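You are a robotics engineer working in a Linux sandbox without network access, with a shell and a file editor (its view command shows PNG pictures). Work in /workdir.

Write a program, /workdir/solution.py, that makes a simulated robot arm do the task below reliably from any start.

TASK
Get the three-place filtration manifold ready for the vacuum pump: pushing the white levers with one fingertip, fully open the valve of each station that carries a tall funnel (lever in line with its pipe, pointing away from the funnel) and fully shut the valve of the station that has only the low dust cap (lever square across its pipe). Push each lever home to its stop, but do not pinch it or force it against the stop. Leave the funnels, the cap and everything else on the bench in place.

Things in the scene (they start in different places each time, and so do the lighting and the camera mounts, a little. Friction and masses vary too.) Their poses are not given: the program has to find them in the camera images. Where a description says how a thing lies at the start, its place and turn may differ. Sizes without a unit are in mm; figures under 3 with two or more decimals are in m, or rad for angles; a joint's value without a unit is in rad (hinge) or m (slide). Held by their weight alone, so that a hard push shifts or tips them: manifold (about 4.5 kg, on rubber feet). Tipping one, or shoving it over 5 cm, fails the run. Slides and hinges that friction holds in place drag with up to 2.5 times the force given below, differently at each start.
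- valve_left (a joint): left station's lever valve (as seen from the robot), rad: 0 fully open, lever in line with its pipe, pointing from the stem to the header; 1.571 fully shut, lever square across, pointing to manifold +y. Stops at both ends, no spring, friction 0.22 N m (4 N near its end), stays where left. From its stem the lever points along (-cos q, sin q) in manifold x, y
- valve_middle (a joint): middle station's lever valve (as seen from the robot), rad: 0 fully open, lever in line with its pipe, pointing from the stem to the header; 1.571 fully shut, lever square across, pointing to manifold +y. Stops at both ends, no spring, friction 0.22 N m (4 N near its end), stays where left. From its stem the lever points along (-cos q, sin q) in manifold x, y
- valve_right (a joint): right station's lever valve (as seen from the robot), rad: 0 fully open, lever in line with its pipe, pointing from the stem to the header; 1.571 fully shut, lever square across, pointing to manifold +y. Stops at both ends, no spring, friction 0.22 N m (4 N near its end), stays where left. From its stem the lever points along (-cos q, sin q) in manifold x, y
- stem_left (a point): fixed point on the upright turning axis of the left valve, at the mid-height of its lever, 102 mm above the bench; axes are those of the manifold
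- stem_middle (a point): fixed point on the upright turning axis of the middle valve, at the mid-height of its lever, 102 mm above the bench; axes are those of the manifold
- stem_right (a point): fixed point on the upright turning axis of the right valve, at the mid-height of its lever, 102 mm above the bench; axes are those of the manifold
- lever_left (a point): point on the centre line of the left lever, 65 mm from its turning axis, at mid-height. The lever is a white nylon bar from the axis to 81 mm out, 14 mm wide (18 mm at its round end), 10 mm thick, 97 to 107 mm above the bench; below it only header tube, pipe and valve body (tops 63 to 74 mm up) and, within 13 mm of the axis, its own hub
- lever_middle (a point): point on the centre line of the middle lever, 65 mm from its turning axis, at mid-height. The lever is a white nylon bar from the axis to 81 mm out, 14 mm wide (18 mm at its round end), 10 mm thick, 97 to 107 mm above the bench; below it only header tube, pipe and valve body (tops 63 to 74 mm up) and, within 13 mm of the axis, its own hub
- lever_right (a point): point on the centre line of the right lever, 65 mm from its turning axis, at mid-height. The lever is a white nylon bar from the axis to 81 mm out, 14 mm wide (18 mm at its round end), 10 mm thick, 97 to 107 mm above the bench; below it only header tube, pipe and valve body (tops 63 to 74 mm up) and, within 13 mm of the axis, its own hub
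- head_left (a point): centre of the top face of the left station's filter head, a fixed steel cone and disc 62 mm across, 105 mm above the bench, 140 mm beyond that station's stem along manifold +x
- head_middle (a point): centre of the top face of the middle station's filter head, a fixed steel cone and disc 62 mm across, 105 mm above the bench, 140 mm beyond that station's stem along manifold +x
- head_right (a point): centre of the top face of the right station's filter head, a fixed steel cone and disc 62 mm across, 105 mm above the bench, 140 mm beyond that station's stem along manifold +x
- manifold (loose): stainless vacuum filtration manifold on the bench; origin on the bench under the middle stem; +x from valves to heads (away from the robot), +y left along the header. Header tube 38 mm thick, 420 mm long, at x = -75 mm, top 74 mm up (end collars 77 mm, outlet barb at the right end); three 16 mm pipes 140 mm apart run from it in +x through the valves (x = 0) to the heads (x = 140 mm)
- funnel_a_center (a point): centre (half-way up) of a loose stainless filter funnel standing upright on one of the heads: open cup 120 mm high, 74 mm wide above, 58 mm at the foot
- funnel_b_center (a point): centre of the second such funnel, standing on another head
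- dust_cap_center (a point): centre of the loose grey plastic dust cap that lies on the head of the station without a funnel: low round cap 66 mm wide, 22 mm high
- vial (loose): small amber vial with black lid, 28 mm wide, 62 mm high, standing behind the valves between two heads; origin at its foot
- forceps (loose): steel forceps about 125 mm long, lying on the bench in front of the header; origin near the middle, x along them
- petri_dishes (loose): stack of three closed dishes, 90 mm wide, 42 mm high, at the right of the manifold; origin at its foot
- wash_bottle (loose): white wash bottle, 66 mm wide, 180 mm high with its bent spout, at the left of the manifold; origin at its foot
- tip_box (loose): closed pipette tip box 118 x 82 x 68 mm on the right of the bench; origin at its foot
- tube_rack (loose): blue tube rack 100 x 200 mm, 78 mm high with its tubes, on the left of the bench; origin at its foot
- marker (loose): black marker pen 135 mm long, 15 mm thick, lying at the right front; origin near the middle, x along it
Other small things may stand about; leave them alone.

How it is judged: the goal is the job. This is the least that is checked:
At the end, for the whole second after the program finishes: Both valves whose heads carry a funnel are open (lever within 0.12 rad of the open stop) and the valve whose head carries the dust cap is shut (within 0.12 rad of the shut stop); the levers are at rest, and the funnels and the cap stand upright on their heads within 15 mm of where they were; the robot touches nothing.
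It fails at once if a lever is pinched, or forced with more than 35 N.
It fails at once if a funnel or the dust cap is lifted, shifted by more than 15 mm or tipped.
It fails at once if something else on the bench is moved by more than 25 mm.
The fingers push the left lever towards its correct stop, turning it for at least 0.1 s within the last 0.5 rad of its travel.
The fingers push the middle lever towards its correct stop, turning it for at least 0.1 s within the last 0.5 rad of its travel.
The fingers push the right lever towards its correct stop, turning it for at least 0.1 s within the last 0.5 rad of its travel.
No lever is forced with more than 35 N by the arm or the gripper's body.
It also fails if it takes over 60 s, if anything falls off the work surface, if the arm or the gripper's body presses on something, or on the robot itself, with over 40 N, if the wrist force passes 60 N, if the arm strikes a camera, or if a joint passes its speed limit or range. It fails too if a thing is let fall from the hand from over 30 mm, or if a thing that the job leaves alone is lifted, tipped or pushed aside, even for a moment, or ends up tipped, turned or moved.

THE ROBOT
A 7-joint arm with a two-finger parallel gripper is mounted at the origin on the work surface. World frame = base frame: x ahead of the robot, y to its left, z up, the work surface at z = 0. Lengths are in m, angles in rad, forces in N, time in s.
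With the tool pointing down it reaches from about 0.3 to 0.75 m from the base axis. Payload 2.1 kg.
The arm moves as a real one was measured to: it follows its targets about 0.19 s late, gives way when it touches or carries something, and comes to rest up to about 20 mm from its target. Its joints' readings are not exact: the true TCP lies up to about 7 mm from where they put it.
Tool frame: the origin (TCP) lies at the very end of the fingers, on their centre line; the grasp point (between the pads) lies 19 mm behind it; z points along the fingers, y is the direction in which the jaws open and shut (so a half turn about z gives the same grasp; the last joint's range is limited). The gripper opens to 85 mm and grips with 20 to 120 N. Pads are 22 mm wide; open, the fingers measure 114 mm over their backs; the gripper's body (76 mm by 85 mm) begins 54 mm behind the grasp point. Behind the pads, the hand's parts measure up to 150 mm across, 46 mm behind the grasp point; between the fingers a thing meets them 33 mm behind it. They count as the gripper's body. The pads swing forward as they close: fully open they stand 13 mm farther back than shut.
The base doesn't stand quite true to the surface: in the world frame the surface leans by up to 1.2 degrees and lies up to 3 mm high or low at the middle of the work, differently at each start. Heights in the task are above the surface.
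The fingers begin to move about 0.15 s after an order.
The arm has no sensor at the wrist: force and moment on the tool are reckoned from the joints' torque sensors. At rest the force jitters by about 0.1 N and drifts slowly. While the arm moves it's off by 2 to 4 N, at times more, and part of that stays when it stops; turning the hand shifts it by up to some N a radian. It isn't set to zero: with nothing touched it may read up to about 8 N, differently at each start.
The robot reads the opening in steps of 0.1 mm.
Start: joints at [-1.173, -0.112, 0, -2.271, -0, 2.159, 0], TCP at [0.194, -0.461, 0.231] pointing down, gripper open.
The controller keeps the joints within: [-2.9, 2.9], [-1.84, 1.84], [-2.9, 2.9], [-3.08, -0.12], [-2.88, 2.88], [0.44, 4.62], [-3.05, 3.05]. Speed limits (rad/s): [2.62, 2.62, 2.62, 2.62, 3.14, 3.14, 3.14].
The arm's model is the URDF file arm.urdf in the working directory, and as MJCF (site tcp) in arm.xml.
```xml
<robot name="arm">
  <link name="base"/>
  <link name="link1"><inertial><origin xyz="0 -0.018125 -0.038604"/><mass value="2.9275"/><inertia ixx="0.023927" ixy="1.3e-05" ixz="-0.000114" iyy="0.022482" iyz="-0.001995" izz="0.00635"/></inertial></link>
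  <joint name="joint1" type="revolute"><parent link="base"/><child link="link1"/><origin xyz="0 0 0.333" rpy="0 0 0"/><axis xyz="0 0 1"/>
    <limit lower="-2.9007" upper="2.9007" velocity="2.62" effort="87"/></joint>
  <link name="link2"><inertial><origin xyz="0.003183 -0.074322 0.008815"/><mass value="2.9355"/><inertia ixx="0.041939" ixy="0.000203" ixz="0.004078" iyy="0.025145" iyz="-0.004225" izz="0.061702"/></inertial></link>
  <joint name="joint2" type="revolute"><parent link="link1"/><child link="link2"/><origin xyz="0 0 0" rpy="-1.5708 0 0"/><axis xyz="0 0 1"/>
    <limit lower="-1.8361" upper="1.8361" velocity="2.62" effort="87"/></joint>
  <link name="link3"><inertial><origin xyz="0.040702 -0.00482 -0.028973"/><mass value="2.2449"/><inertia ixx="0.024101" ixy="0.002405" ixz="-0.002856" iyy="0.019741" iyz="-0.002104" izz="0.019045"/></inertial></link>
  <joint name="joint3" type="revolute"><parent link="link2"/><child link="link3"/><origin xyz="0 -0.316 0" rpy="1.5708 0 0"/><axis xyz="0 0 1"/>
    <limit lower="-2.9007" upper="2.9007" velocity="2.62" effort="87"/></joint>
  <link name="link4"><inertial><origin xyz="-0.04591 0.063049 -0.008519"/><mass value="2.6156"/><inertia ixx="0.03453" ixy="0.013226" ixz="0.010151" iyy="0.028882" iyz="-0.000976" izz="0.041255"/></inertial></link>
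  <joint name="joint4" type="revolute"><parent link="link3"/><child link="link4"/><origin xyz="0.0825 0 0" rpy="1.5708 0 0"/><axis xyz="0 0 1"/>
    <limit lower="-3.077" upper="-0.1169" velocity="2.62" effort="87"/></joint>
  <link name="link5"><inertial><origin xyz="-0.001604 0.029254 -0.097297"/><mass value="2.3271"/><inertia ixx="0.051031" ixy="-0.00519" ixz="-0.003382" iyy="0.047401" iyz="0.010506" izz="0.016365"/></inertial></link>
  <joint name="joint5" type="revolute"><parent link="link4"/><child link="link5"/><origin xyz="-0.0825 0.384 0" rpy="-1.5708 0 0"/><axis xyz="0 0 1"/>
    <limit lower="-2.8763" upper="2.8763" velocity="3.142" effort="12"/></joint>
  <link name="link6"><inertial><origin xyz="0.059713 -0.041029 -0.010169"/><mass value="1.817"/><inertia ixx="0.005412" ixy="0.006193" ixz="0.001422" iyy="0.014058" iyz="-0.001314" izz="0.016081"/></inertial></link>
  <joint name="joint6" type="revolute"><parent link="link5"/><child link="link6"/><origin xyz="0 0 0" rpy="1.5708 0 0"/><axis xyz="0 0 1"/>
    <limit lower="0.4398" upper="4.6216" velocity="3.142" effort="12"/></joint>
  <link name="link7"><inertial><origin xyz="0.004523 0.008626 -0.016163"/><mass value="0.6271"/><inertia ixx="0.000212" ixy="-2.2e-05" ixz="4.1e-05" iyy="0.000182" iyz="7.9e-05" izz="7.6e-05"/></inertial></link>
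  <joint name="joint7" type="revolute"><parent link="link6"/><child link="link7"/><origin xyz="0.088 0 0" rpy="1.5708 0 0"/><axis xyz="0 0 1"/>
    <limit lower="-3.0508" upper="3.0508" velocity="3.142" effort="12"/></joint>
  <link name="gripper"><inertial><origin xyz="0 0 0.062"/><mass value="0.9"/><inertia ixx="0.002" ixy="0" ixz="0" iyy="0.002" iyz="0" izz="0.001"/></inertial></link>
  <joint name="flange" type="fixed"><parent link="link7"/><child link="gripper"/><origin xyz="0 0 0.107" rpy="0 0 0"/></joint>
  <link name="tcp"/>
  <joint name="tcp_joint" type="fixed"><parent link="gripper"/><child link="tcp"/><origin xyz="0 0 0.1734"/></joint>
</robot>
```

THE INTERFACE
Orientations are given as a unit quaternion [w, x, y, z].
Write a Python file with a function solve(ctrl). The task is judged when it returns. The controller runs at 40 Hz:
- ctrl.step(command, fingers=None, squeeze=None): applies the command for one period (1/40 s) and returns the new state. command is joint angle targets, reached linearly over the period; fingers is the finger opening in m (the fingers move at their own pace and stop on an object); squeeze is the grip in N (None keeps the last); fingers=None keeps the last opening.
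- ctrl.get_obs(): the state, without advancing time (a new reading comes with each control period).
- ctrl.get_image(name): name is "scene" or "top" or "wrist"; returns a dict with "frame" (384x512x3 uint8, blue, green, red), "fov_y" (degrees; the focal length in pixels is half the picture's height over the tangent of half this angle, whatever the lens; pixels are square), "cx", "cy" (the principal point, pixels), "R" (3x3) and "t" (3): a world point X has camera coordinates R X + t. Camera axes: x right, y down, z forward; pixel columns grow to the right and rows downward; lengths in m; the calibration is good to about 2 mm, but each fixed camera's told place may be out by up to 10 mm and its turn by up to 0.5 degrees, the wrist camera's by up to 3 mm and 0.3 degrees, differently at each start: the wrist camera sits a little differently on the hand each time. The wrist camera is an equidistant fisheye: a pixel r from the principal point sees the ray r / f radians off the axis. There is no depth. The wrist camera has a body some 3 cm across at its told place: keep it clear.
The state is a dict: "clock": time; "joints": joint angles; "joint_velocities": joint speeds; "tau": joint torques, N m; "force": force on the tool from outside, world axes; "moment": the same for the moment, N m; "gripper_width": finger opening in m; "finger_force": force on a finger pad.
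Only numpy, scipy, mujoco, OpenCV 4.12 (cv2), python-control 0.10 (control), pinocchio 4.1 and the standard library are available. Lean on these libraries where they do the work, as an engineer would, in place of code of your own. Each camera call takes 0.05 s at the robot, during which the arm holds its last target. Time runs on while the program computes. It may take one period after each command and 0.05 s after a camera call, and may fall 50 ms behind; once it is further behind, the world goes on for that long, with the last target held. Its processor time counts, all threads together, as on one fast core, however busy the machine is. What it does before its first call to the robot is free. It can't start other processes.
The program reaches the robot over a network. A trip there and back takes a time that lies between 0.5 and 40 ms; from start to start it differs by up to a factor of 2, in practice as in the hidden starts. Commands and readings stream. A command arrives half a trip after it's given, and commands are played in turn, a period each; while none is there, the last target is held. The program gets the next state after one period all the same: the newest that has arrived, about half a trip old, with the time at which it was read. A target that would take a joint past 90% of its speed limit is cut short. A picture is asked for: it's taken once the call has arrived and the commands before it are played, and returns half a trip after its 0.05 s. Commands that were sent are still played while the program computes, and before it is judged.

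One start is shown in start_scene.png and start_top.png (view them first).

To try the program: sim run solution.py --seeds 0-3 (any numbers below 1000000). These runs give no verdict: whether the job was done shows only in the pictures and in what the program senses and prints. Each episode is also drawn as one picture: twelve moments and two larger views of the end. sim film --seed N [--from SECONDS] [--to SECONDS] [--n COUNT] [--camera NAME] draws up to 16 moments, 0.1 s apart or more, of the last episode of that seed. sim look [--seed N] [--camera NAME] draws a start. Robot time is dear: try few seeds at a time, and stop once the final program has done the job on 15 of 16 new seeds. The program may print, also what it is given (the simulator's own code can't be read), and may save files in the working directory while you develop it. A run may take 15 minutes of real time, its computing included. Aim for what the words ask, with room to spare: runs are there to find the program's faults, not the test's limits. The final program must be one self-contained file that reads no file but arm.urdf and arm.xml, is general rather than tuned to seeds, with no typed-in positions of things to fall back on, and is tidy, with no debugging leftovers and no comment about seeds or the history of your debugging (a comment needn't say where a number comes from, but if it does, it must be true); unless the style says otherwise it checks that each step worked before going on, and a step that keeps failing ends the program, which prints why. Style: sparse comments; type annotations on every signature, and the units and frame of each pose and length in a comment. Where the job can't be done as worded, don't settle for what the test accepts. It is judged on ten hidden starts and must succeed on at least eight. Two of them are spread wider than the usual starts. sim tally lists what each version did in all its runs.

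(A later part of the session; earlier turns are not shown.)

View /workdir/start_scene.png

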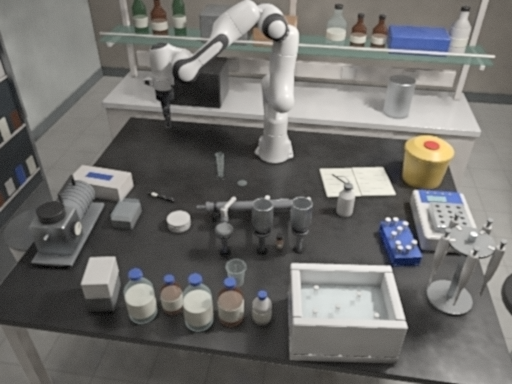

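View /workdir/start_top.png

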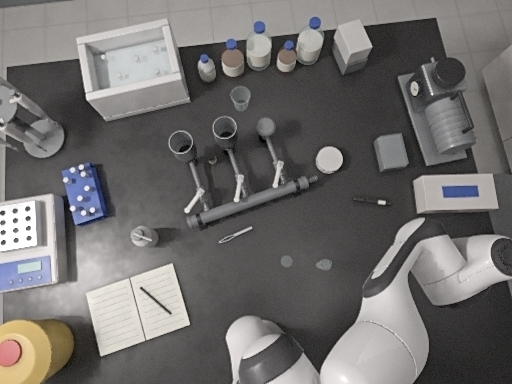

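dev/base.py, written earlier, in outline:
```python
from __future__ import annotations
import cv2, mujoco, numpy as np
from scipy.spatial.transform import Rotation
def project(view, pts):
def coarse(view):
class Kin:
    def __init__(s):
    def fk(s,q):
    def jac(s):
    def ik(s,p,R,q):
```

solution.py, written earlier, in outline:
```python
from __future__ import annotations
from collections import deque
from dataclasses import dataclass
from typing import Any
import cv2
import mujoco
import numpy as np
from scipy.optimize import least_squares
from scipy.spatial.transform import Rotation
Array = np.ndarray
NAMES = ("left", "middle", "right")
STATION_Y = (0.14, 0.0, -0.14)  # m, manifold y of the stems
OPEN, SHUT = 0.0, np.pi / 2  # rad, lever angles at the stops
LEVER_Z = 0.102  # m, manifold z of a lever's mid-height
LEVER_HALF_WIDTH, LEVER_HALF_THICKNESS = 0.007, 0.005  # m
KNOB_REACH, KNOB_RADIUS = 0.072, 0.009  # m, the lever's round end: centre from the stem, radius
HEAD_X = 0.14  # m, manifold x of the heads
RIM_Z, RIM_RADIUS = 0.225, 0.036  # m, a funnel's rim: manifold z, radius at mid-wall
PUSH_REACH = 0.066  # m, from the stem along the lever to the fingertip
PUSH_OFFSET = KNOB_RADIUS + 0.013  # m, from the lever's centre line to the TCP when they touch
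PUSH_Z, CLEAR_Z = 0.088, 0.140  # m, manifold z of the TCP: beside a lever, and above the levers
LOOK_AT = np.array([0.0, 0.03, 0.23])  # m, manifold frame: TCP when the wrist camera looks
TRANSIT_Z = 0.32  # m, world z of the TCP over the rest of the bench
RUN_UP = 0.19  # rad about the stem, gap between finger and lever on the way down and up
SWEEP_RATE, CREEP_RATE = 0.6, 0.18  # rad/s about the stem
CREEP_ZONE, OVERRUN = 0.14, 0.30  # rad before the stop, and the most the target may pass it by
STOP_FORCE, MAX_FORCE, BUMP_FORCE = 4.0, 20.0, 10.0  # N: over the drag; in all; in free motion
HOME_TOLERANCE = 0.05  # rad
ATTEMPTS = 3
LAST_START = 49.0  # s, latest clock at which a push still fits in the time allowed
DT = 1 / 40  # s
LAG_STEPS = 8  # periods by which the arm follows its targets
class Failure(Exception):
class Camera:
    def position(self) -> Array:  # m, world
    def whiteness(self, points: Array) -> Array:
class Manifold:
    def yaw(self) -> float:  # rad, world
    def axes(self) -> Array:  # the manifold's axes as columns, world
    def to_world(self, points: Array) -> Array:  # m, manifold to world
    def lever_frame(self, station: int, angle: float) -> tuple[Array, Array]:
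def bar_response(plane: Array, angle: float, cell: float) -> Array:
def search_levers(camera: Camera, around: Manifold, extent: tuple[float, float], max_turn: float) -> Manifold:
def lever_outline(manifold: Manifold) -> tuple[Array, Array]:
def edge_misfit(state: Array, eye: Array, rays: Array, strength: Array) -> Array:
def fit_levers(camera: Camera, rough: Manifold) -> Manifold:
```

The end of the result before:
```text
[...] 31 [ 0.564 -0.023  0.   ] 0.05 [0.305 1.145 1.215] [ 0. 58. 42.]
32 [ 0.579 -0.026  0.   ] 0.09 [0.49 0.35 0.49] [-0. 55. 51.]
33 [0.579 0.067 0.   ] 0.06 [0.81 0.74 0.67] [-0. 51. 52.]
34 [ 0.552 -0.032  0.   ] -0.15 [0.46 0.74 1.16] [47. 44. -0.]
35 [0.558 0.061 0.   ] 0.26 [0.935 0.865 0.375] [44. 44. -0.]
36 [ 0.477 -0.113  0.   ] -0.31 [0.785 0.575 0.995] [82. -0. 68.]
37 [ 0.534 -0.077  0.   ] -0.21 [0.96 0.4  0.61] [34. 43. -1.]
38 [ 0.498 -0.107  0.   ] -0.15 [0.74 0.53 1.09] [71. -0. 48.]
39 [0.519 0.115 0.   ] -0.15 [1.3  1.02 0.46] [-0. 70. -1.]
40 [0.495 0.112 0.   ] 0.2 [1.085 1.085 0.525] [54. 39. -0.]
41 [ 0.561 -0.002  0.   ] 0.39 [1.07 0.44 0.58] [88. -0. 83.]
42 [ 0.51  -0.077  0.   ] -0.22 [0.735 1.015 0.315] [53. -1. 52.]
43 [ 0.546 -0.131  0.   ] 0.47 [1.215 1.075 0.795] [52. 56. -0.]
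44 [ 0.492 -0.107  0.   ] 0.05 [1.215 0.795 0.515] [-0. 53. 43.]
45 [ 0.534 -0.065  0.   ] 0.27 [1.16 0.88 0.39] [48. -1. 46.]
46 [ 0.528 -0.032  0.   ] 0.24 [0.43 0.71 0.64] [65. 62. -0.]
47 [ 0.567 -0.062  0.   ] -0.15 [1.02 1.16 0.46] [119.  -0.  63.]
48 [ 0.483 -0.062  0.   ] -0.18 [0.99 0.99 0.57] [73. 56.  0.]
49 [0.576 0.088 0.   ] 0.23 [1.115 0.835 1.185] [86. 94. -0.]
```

```bash
cd /workdir; cat > dev/t4.py <<'E'
import sys; sys.path.insert(0,'.'); sys.path.insert(0,'dev')
from solution import *; import pickle; from base import Kin,project
np.set_printoptions(precision=4,suppress=True,linewidth=200)
d=pickle.load(open('dev/p1.pkl','rb')); k=Kin()
m=Manifold(np.array([0.534,-.116,0]),np.array([0,0,-.465]),np.zeros(3))
out=[]
for i,v in enumerate(d['views']):
    p,R=k.fk(v['obs']['joints']); c=Camera(v,True)
    print(v['obs']['joints'],Rotation.from_matrix(R.T@v['R'].T).as_euler('xyz'),project(v,c.position-[0,0,1]),v['cx'],v['cy'],c.position)
    if i in(0,2,3,5):
        f=fit_levers(c,search_levers(c,m,(0.13,0.28),0.07)); im=cv2.resize(v['frame'],None,fx=2,fy=2,interpolation=cv2.INTER_CUBIC)
        P=list(lever_outline(f)[0])
        for y in STATION_Y:
            P+=list(f.to_world(np.linspace((0,y,0.05),(0,y,.115),8)))+list(f.to_world(np.linspace((0.14,y,0.0),(0.14,y,.105),12)))+list(f.to_world(np.linspace((-0.075,y,0.055),(0.14,y,.055),12)))
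        for u in project(v,np.array(P)): cv2.circle(im,tuple(np.rint(u*2+.5).astype(int)),1,(0,0,255),-1)
        out.append(im[100:700])
cv2.imwrite('dev/m.png',np.vstack([np.hstack(out[:2]),np.hstack(out[2:])]))
E
python dev/t4.py
```

View /workdir/dev/m.png

View /workdir/pics/look_39.png

```text
[-0.1615 -0.1195  0.0001 -2.1089  0.      1.9798  0.2906] [-0.3221  0.0004 -1.5715] [255.877  100.4679] 255.15161505096856 193.4630086262699 [ 0.4301 -0.0577  0.4388]
[-0.1625 -0.0207 -0.0077 -2.0457  0.      2.0142  0.2906] [-0.322   0.0004 -1.5715] [255.927  100.8079] 255.15161505096856 193.4630086262699 [ 0.4576 -0.0663  0.4193]
[-0.1458 -0.0352 -0.0077 -2.2819  0.      2.2262  0.2995] [-0.3221  0.0004 -1.5715] [256.7894 103.586 ] 255.15161505096856 193.4630086262699 [ 0.4233 -0.0524  0.3387]
[-0.1614 -0.0153 -0.0077 -2.4251 -0.      2.3953  0.2995] [-0.3221  0.0004 -1.5715] [256.2894 101.8293] 255.15161505096856 193.4630086262699 [ 0.3967 -0.0546  0.2826]
[-0.0901  0.1875 -0.0077 -2.1709  0.      2.3735  1.2937] [-0.3221  0.0004 -1.5715] [250.7452  96.0688] 255.15161505096856 193.4630086262699 [0.5307 0.0235 0.278 ]
[-0.1312 -0.1358 -0.0083 -2.1812 -0.      2.0513  0.3508] [-0.3221  0.0004 -1.5715] [254.1037  96.1761] 255.15161505096856 193.4630086262699 [ 0.4247 -0.0425  0.4182]
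```

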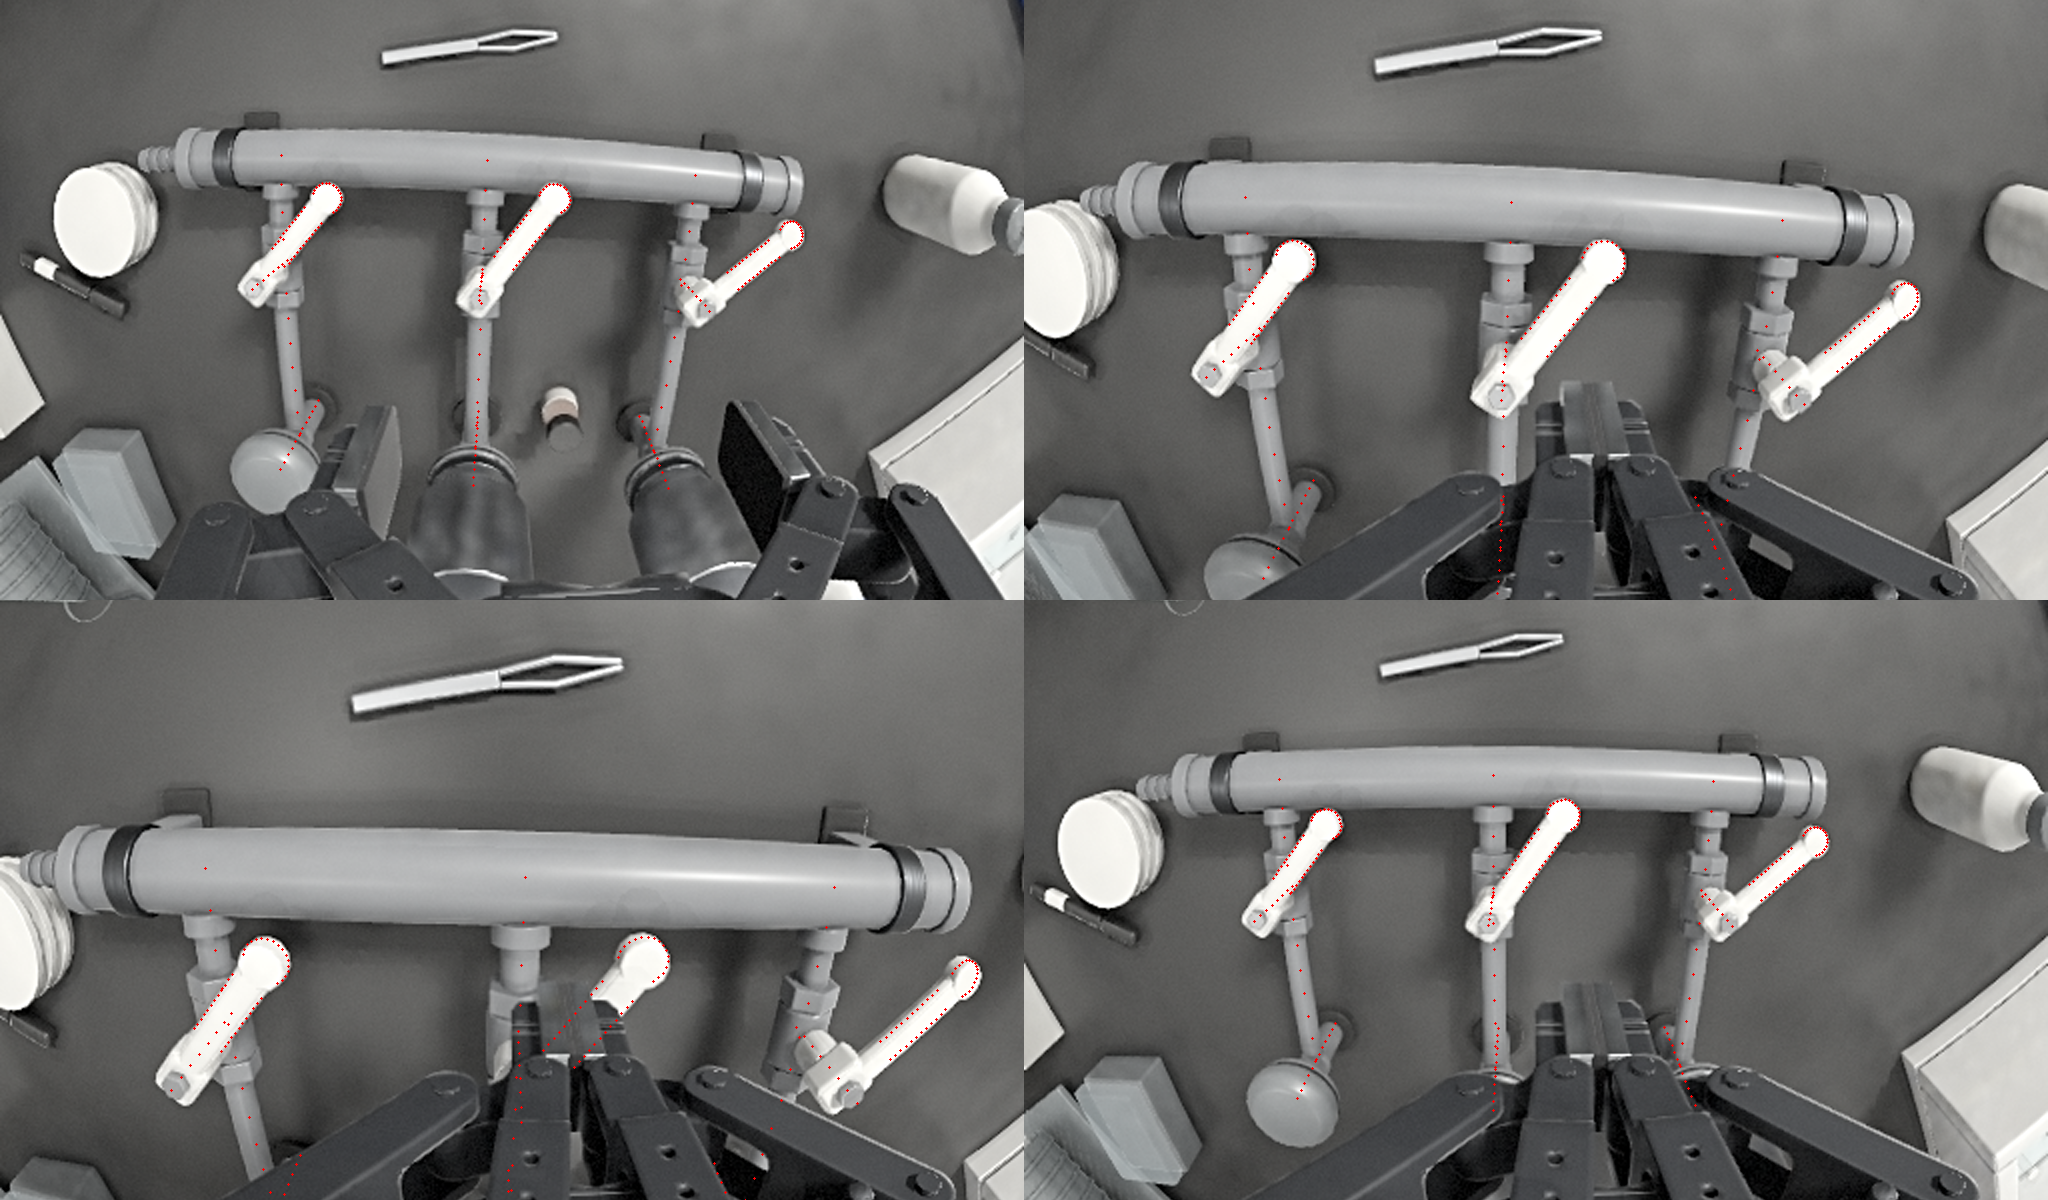

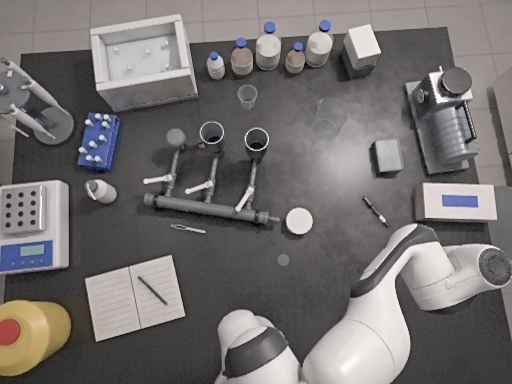

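```bash
cd /workdir; for s in $(seq 50 89); do sim look --seed $s --camera top >/dev/null; done
cat > dev/t5.py <<'E'
import sys; sys.path.insert(0,'.')
from solution import *; import pickle,time,glob
np.set_printoptions(precision=2,suppress=True,linewidth=200)
cv2.setNumThreads(1)
d=pickle.load(open('dev/p1.pkl','rb'))
reach = Manifold(np.array([0.525, 0.0, 0.0]), np.zeros(3), np.zeros(3))
def feats(camera,manifold,station):
    arc = np.linspace(0, 2 * np.pi, 48, endpoint=False)
    circle = np.column_stack([np.cos(arc), np.sin(arc), np.zeros_like(arc)])
    slack = np.mgrid[-8:9, -8:9, 0:1].reshape(3, -1).T * 0.0015
    centres = slack + (HEAD_X, STATION_Y[station], RIM_Z)
    inner, ring, outer = (camera.whiteness(manifold.to_world(centres[:, None] + circle * (RIM_RADIUS + step))) for step in (-0.006, 0.0, 0.006))
    r=ring - np.maximum(inner, outer)
    return np.median(r,1).max(), np.clip(r,0,30).mean(1).max(), np.median(ring-inner,1).max(), np.median(ring-(inner+outer)/2,1).max(), centres[np.clip(r,0,30).mean(1).argmax()]-(HEAD_X, STATION_Y[station], RIM_Z)
def one(i):
    v=dict(d['top']); v['frame']=cv2.imread(f'pics/look_{i}.png'); c=Camera(v,False)
    m=search_levers(c,reach,(0.33,0.5),0.9); F=[feats(c,m,s) for s in range(3)]
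    p=c.whiteness(m.to_world(np.stack(np.meshgrid(np.arange(.26,-.12,-.003),np.arange(.25,-.25,-.003),[0.102],indexing='ij'),-1)[:,:,0]))
    print(i,m.origin[:2],round(m.yaw,2),m.levers,*np.round(np.array([f[:4] for f in F]).T),*[f[4][:2]*1000 for f in F] if i==39 else '')
    return p
from multiprocessing import Pool
P=Pool(4).map(one,range(2,90))
cv2.imwrite('dev/m.png',np.vstack([np.hstack(P[i:i+11]) for i in range(0,88,11)]))
E
python dev/t5.py | sort -n
```

View /workdir/dev/m.png

```text
2 [ 0.51 -0.06] 0.18 [0.44 0.58 1.07] [41. -1. 44.] [27.  1. 27.] [53.  0. 46.] [50.  2. 50.]
3 [ 0.48 -0.13] -0.1 [0.79 1.21 1.  ] [-0. 44. 40.] [ 1. 27. 27.] [ 1. 51. 47.] [ 1. 46. 47.]
4 [ 0.54 -0.04] -0.19 [0.91 0.98 0.63] [-1. 62. 54.] [ 1. 30. 30.] [ 2. 77. 65.] [ 2. 72. 62.]
5 [ 0.49 -0.14] -0.06 [1.11 0.9  0.55] [-0. 37. 33.] [ 1. 25. 24.] [ 3. 37. 34.] [ 2. 46. 40.]
6 [0.56 0.15] 0.18 [0.79 1.   0.37] [48. 56. -0.] [30. 30.  1.] [52. 62.  2.] [52. 63.  2.]
7 [ 0.48 -0.09] 0.03 [0.5  1.13 0.78] [-0. 51. 54.] [ 1. 29. 29.] [ 2. 56. 54.] [ 1. 61. 64.]
8 [ 0.53 -0.07] -0.19 [0.91 1.26 0.56] [-1. 62. 63.] [ 2. 29. 30.] [  2. 115.  85.] [ 2. 90. 79.]
9 [0.49 0.1 ] 0.0 [0.96 0.96 0.96] [-1. 79. 76.] [ 1. 30. 30.] [ 2. 83. 90.] [ 1. 88. 83.]
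10 [0.56 0.04] -0.45 [0.51 1.14 0.51] [-0. 49. 47.] [ 1. 28. 28.] [ 1. 57. 55.] [ 2. 56. 54.]
11 [ 0.5  -0.09] -0.09 [1.15 0.87 1.29] [48.  0. 46.] [23.  1. 25.] [48.  2. 46.] [60.  1. 62.]
12 [0.56 0.06] 0.0 [1.24 0.61 0.54] [60. -0. 60.] [30.  1. 30.] [60.  1. 60.] [68.  1. 66.]
13 [ 0.57 -0.08] -0.42 [1.1  0.75 0.54] [50. 48. -1.] [30. 28.  1.] [50. 48.  4.] [61. 59.  2.]
14 [0.53 0.07] 0.11 [1.21 0.58 0.72] [-0. 77. 97.] [ 1. 30. 30.] [  1.  98. 130.] [  1.  88. 115.]
15 [0.57 0.06] 0.03 [0.85 1.27 0.71] [57. 62. -0.] [30. 30.  1.] [57. 66.  2.] [61. 66.  1.]
16 [ 0.49 -0.05] -0.1 [0.58 0.72 0.65] [63.  0. 53.] [30.  1. 29.] [78.  2. 62.] [74.  2. 58.]
17 [ 0.51 -0.16] -0.49 [0.96 0.33 0.47] [48. -1. 50.] [30.  1. 29.] [61.  1. 53.] [56.  1. 55.]
18 [ 0.55 -0.06] -0.04 [0.99 0.92 0.99] [59. -0. 56.] [30.  1. 28.] [63.  3. 56.] [65.  2. 66.]
19 [ 0.54 -0.01] -0.75 [0.77 0.98 1.26] [60. -0. 68.] [30.  1. 30.] [66.  1. 80.] [64.  1. 72.]
20 [0.53 0.02] -0.33 [0.35 0.63 0.42] [-1. 71. 63.] [ 1. 30. 30.] [ 2. 76. 65.] [ 1. 79. 68.]
21 [0.52 0.12] 0.11 [0.51 1.21 0.58] [-1. 71. 85.] [ 3. 27. 30.] [  1. 140. 104.] [  2. 110. 101.]
22 [ 0.49 -0.14] -0.3 [0.66 1.15 0.66] [97. 74. -0.] [30. 30.  1.] [119.  81.   2.] [109.  80.   1.]
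23 [ 0.56 -0.06] -0.48 [0.9  0.9  1.04] [87. -1. 37.] [30.  1. 27.] [106.   2. 149.] [ 96.   2. 104.]
24 [ 0.5 -0.1] 0.0 [0.61 0.61 0.47] [62. 49.  0.] [30. 29.  1.] [68. 59.  2.] [71. 66.  1.]
25 [ 0.59 -0.03] 0.09 [1.26 0.77 0.49] [52. 53.  0.] [29. 29.  1.] [56. 69.  2.] [57. 63.  2.]
26 [0.51 0.05] 0.27 [0.67 1.23 0.6 ] [49. -0. 42.] [29.  1. 29.] [61.  3. 51.] [59.  1. 56.]
27 [ 0.55 -0.06] -0.49 [0.61 1.03 0.75] [82. -0. 54.] [30.  2. 20.] [120.   1.  79.] [105.   2.  71.]
28 [0.52 0.02] 0.02 [0.84 0.35 0.49] [-0. 72. 74.] [ 1. 29. 26.] [ 1. 78. 89.] [ 1. 76. 84.]
29 [ 0.53 -0.08] -0.37 [0.38 1.22 1.22] [87. -0. 52.] [30.  1. 30.] [95.  1. 58.] [90.  1. 60.]
30 [ 0.53 -0.03] 0.08 [0.83 1.18 0.9 ] [60.  0. 62.] [30.  1. 30.] [62.  3. 68.] [63.  2. 68.]
31 [ 0.56 -0.02] 0.05 [0.31 1.15 1.22] [ 0. 58. 42.] [ 1. 28. 21.] [ 2. 60. 45.] [ 2. 68. 61.]
32 [ 0.58 -0.03] 0.09 [0.49 0.35 0.49] [-0. 55. 51.] [ 1. 29. 30.] [ 2. 61. 60.] [ 1. 60. 55.]
33 [0.58 0.07] 0.06 [0.81 0.74 0.67] [-0. 51. 52.] [ 1. 30. 27.] [ 2. 56. 62.] [ 2. 61. 64.]
34 [ 0.55 -0.03] -0.15 [0.46 0.74 1.16] [47. 44. -0.] [29. 27.  1.] [53. 60.  2.] [51. 52.  1.]
35 [0.56 0.06] 0.26 [0.94 0.87 0.38] [44. 44. -0.] [30. 30.  1.] [44. 56.  3.] [49. 49.  2.]
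36 [ 0.48 -0.11] -0.31 [0.79 0.58 1.  ] [82. -0. 68.] [30.  1. 29.] [152.   2.  82.] [125.   1.  76.]
37 [ 0.53 -0.08] -0.21 [0.96 0.4  0.61] [34. 43. -1.] [28. 29.  1.] [41. 49.  5.] [39. 49.  2.]
38 [ 0.5  -0.11] -0.15 [0.74 0.53 1.09] [71. -0. 48.] [30.  1. 27.] [ 77.   2. 122.] [75.  1. 86.]
39 [0.52 0.12] -0.15 [1.3  1.02 0.46] [-0. 70. -1.] [ 1. 26.  9.] [ 2. 73.  8.] [ 1. 78.  1.] [-10.5  -4.5] [-12.   -4.5] [-12.  -3.]
40 [0.5  0.11] 0.2 [1.09 1.09 0.53] [54. 39. -0.] [29. 26.  1.] [62. 43.  2.] [59. 43.  1.]
41 [ 0.56 -0.  ] 0.39 [1.07 0.44 0.58] [88. -0. 83.] [30.  2. 30.] [106.   2. 151.] [101.   1. 117.]
42 [ 0.51 -0.08] -0.22 [0.74 1.02 0.32] [53. -1. 52.] [29.  2. 28.] [ 88.   1. 102.] [71.  2. 79.]
43 [ 0.55 -0.13] 0.47 [1.22 1.08 0.8 ] [52. 56. -0.] [29. 29.  1.] [75. 66.  3.] [61. 64.  2.]
44 [ 0.49 -0.11] 0.05 [1.22 0.8  0.52] [-0. 53. 43.] [ 1. 28. 28.] [ 2. 60. 50.] [ 1. 62. 51.]
45 [ 0.53 -0.06] 0.27 [1.16 0.88 0.39] [48. -1. 46.] [30.  1. 28.] [58.  1. 54.] [57.  1. 56.]
46 [ 0.53 -0.03] 0.24 [0.43 0.71 0.64] [65. 62. -0.] [30. 30.  1.] [74. 79.  3.] [69. 72.  1.]
47 [ 0.57 -0.06] -0.15 [1.02 1.16 0.46] [119.  -0.  63.] [30.  1. 30.] [132.   3.  67.] [131.   1.  70.]
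48 [ 0.48 -0.06] -0.18 [0.99 0.99 0.57] [73. 56.  0.] [30. 30.  1.] [83. 62.  1.] [78. 67.  1.]
49 [0.58 0.09] 0.23 [1.12 0.84 1.19] [86. 94. -0.] [29. 29.  1.] [144. 101.   1.] [117. 105.   1.]
50 [0.52 0.06] 0.17 [0.36 0.92 0.71] [-0. 83. 82.] [ 1. 30. 30.] [ 1. 87. 84.] [ 1. 94. 89.]
51 [ 0.5  -0.02] 0.26 [1.22 0.87 1.01] [-0. 50. 45.] [ 1. 30. 28.] [ 2. 64. 52.] [ 1. 57. 54.]
52 [0.53 0.03] -0.19 [1.26 0.63 0.98] [61. 60.  0.] [29. 30.  1.] [61. 68.  2.] [71. 69.  2.]
53 [0.51 0.02] 0.15 [0.97 0.41 1.11] [78. 77.  0.] [30. 30.  1.] [87. 84.  2.] [82. 81.  2.]
54 [0.52 0.03] 0.33 [1.15 0.66 0.73] [-0. 53. 56.] [ 1. 29. 30.] [ 1. 57. 60.] [ 1. 58. 66.]
55 [ 0.57 -0.  ] -0.06 [0.76 1.25 0.76] [ 0. 57. 50.] [ 1. 28. 28.] [ 2. 61. 57.] [ 2. 60. 56.]
56 [ 0.52 -0.08] -0.09 [0.52 0.59 0.94] [-1. 59. 54.] [ 1. 29. 29.] [ 1. 64. 59.] [ 1. 74. 68.]
57 [0.55 0.02] 0.11 [0.51 0.93 0.58] [47. 50. -1.] [30. 29.  2.] [53. 58.  3.] [53. 61.  2.]
58 [ 0.45 -0.13] -0.61 [0.56 0.77 0.84] [39. 48. -0.] [27. 28.  1.] [40. 51.  2.] [49. 59.  1.]
59 [ 0.49 -0.07] -0.21 [0.61 0.61 0.54] [66. 54. -0.] [30. 30.  1.] [92. 69.  2.] [78. 63.  1.]
60 [ 0.52 -0.15] 0.06 [0.81 0.46 0.67] [58. -0. 52.] [30.  1. 30.] [72.  3. 63.] [64.  1. 58.]
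61 [ 0.5  -0.07] -0.45 [0.3  0.3  1.21] [75. 81. -0.] [30. 30.  1.] [141. 104.   2.] [108.  95.   1.]
62 [ 0.55 -0.02] 0.06 [0.74 1.16 0.95] [46. -1. 60.] [27.  1. 26.] [55.  3. 64.] [66.  2. 68.]
63 [0.55 0.13] -0.01 [0.32 0.95 0.67] [123.  90.  -1.] [30. 30.  1.] [132. 116.   1.] [132. 107.   1.]
64 [ 0.54 -0.02] 0.05 [1.01 0.87 0.87] [55. -0. 55.] [29.  1. 30.] [65.  1. 56.] [62.  2. 61.]
65 [ 0.55 -0.03] 0.11 [0.86 0.86 1.28] [-0. 79. 74.] [ 1. 30. 30.] [ 0. 87. 86.] [ 1. 85. 80.]
66 [ 0.51 -0.09] -0.07 [0.61 0.75 0.61] [-1. 70. 73.] [ 1. 30. 30.] [ 4. 78. 75.] [ 1. 76. 77.]
67 [ 0.49 -0.1 ] -0.49 [0.68 0.54 0.61] [-0. 61. 58.] [ 1. 30. 30.] [ 3. 64. 62.] [ 2. 68. 65.]
68 [ 0.48 -0.03] 0.06 [0.88 0.95 1.23] [82. 72. -0.] [30. 30.  1.] [89. 73.  2.] [88. 78.  2.]
69 [ 0.49 -0.1 ] 0.0 [0.96 0.4  0.4 ] [56. -0. 68.] [30.  1. 30.] [69.  1. 98.] [62.  1. 84.]
70 [0.55 0.  ] 0.29 [0.48 0.34 0.48] [-0. 68. 61.] [ 1. 30. 30.] [ 2. 72. 65.] [ 1. 73. 64.]
71 [0.52 0.09] 0.0 [1.17 0.54 0.47] [-0. 72. 62.] [ 1. 30. 29.] [ 2. 75. 67.] [ 1. 75. 67.]
72 [ 0.54 -0.04] -0.18 [0.78 0.99 0.5 ] [-1. 63. 45.] [ 1. 30. 29.] [ 3. 85. 53.] [ 2. 74. 50.]
73 [ 0.53 -0.03] -0.04 [0.64 1.13 0.5 ] [-0. 69. 71.] [ 1. 30. 29.] [ 2. 71. 87.] [ 1. 74. 78.]
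74 [ 0.49 -0.01] 0.17 [0.43 0.5  0.5 ] [94. -0. 76.] [30.  1. 30.] [158.   2.  79.] [126.   1.  84.]
75 [ 0.56 -0.02] 0.0 [1.1  0.75 1.03] [-1. 83. 39.] [ 1. 30. 27.] [  2. 128. 157.] [  1. 108. 107.]
76 [0.48 0.02] -0.09 [1.22 1.15 0.94] [83. 85. -0.] [30. 30.  1.] [ 87. 100.   1.] [89. 91.  1.]
77 [ 0.52 -0.1 ] -0.06 [1.11 0.48 0.69] [53.  0. 38.] [30.  1. 23.] [59.  2. 47.] [58.  2. 49.]
78 [0.55 0.03] 0.05 [0.38 0.66 1.22] [75. 66.  0.] [30. 30.  1.] [94. 78.  1.] [85. 74.  1.]
79 [ 0.53 -0.09] -0.21 [1.1  0.75 0.4 ] [40. -1. 48.] [29.  2. 28.] [ 58.   3. 124.] [50.  2. 89.]
80 [ 0.52 -0.16] -0.51 [0.87 0.94 1.01] [78. -1. 72.] [30.  3. 30.] [112.   3. 121.] [ 97.   2. 100.]
81 [ 0.53 -0.03] -0.04 [0.5  0.78 0.57] [40.  0. 51.] [28.  1. 28.] [42.  2. 53.] [44.  1. 56.]
82 [0.6  0.02] 0.26 [0.52 1.22 0.66] [ 76.  -0. 100.] [30.  1. 30.] [ 90.   2. 118.] [ 83.   1. 112.]
83 [ 0.51 -0.07] -0.54 [1.19 0.84 1.26] [-0. 45. 53.] [ 1. 29. 30.] [ 3. 53. 59.] [ 2. 59. 61.]
84 [ 0.53 -0.13] 0.15 [1.18 1.11 1.25] [62. -1. 90.] [30.  1. 30.] [ 93.   2. 131.] [ 79.   1. 112.]
85 [ 0.5  -0.03] -0.19 [0.42 0.56 0.63] [64. 59. -1.] [30. 29.  2.] [ 82. 118.   3.] [74. 90.  1.]
86 [ 0.51 -0.13] -0.49 [1.1  0.54 1.1 ] [47. -0. 42.] [29.  1. 28.] [52.  1. 42.] [55.  1. 53.]
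87 [0.56 0.04] -0.19 [0.49 0.35 0.7 ] [69. -0. 66.] [30.  1. 30.] [74.  3. 76.] [74.  2. 78.]
88 [ 0.57 -0.02] 0.0 [1.17 0.61 0.68] [-0. 89. 39.] [ 1. 29. 26.] [  2. 137. 150.] [  2. 116. 101.]
89 [0.51 0.11] -0.06 [0.55 0.55 1.04] [-0. 70. 56.] [ 1. 30. 30.] [ 2. 88. 71.] [ 1. 76. 63.]
[ WARN:0@64.342] global loadsave.cpp:1063 imwrite_ Unsupported depth image for selected encoder is fallbacked to CV_8U.
```

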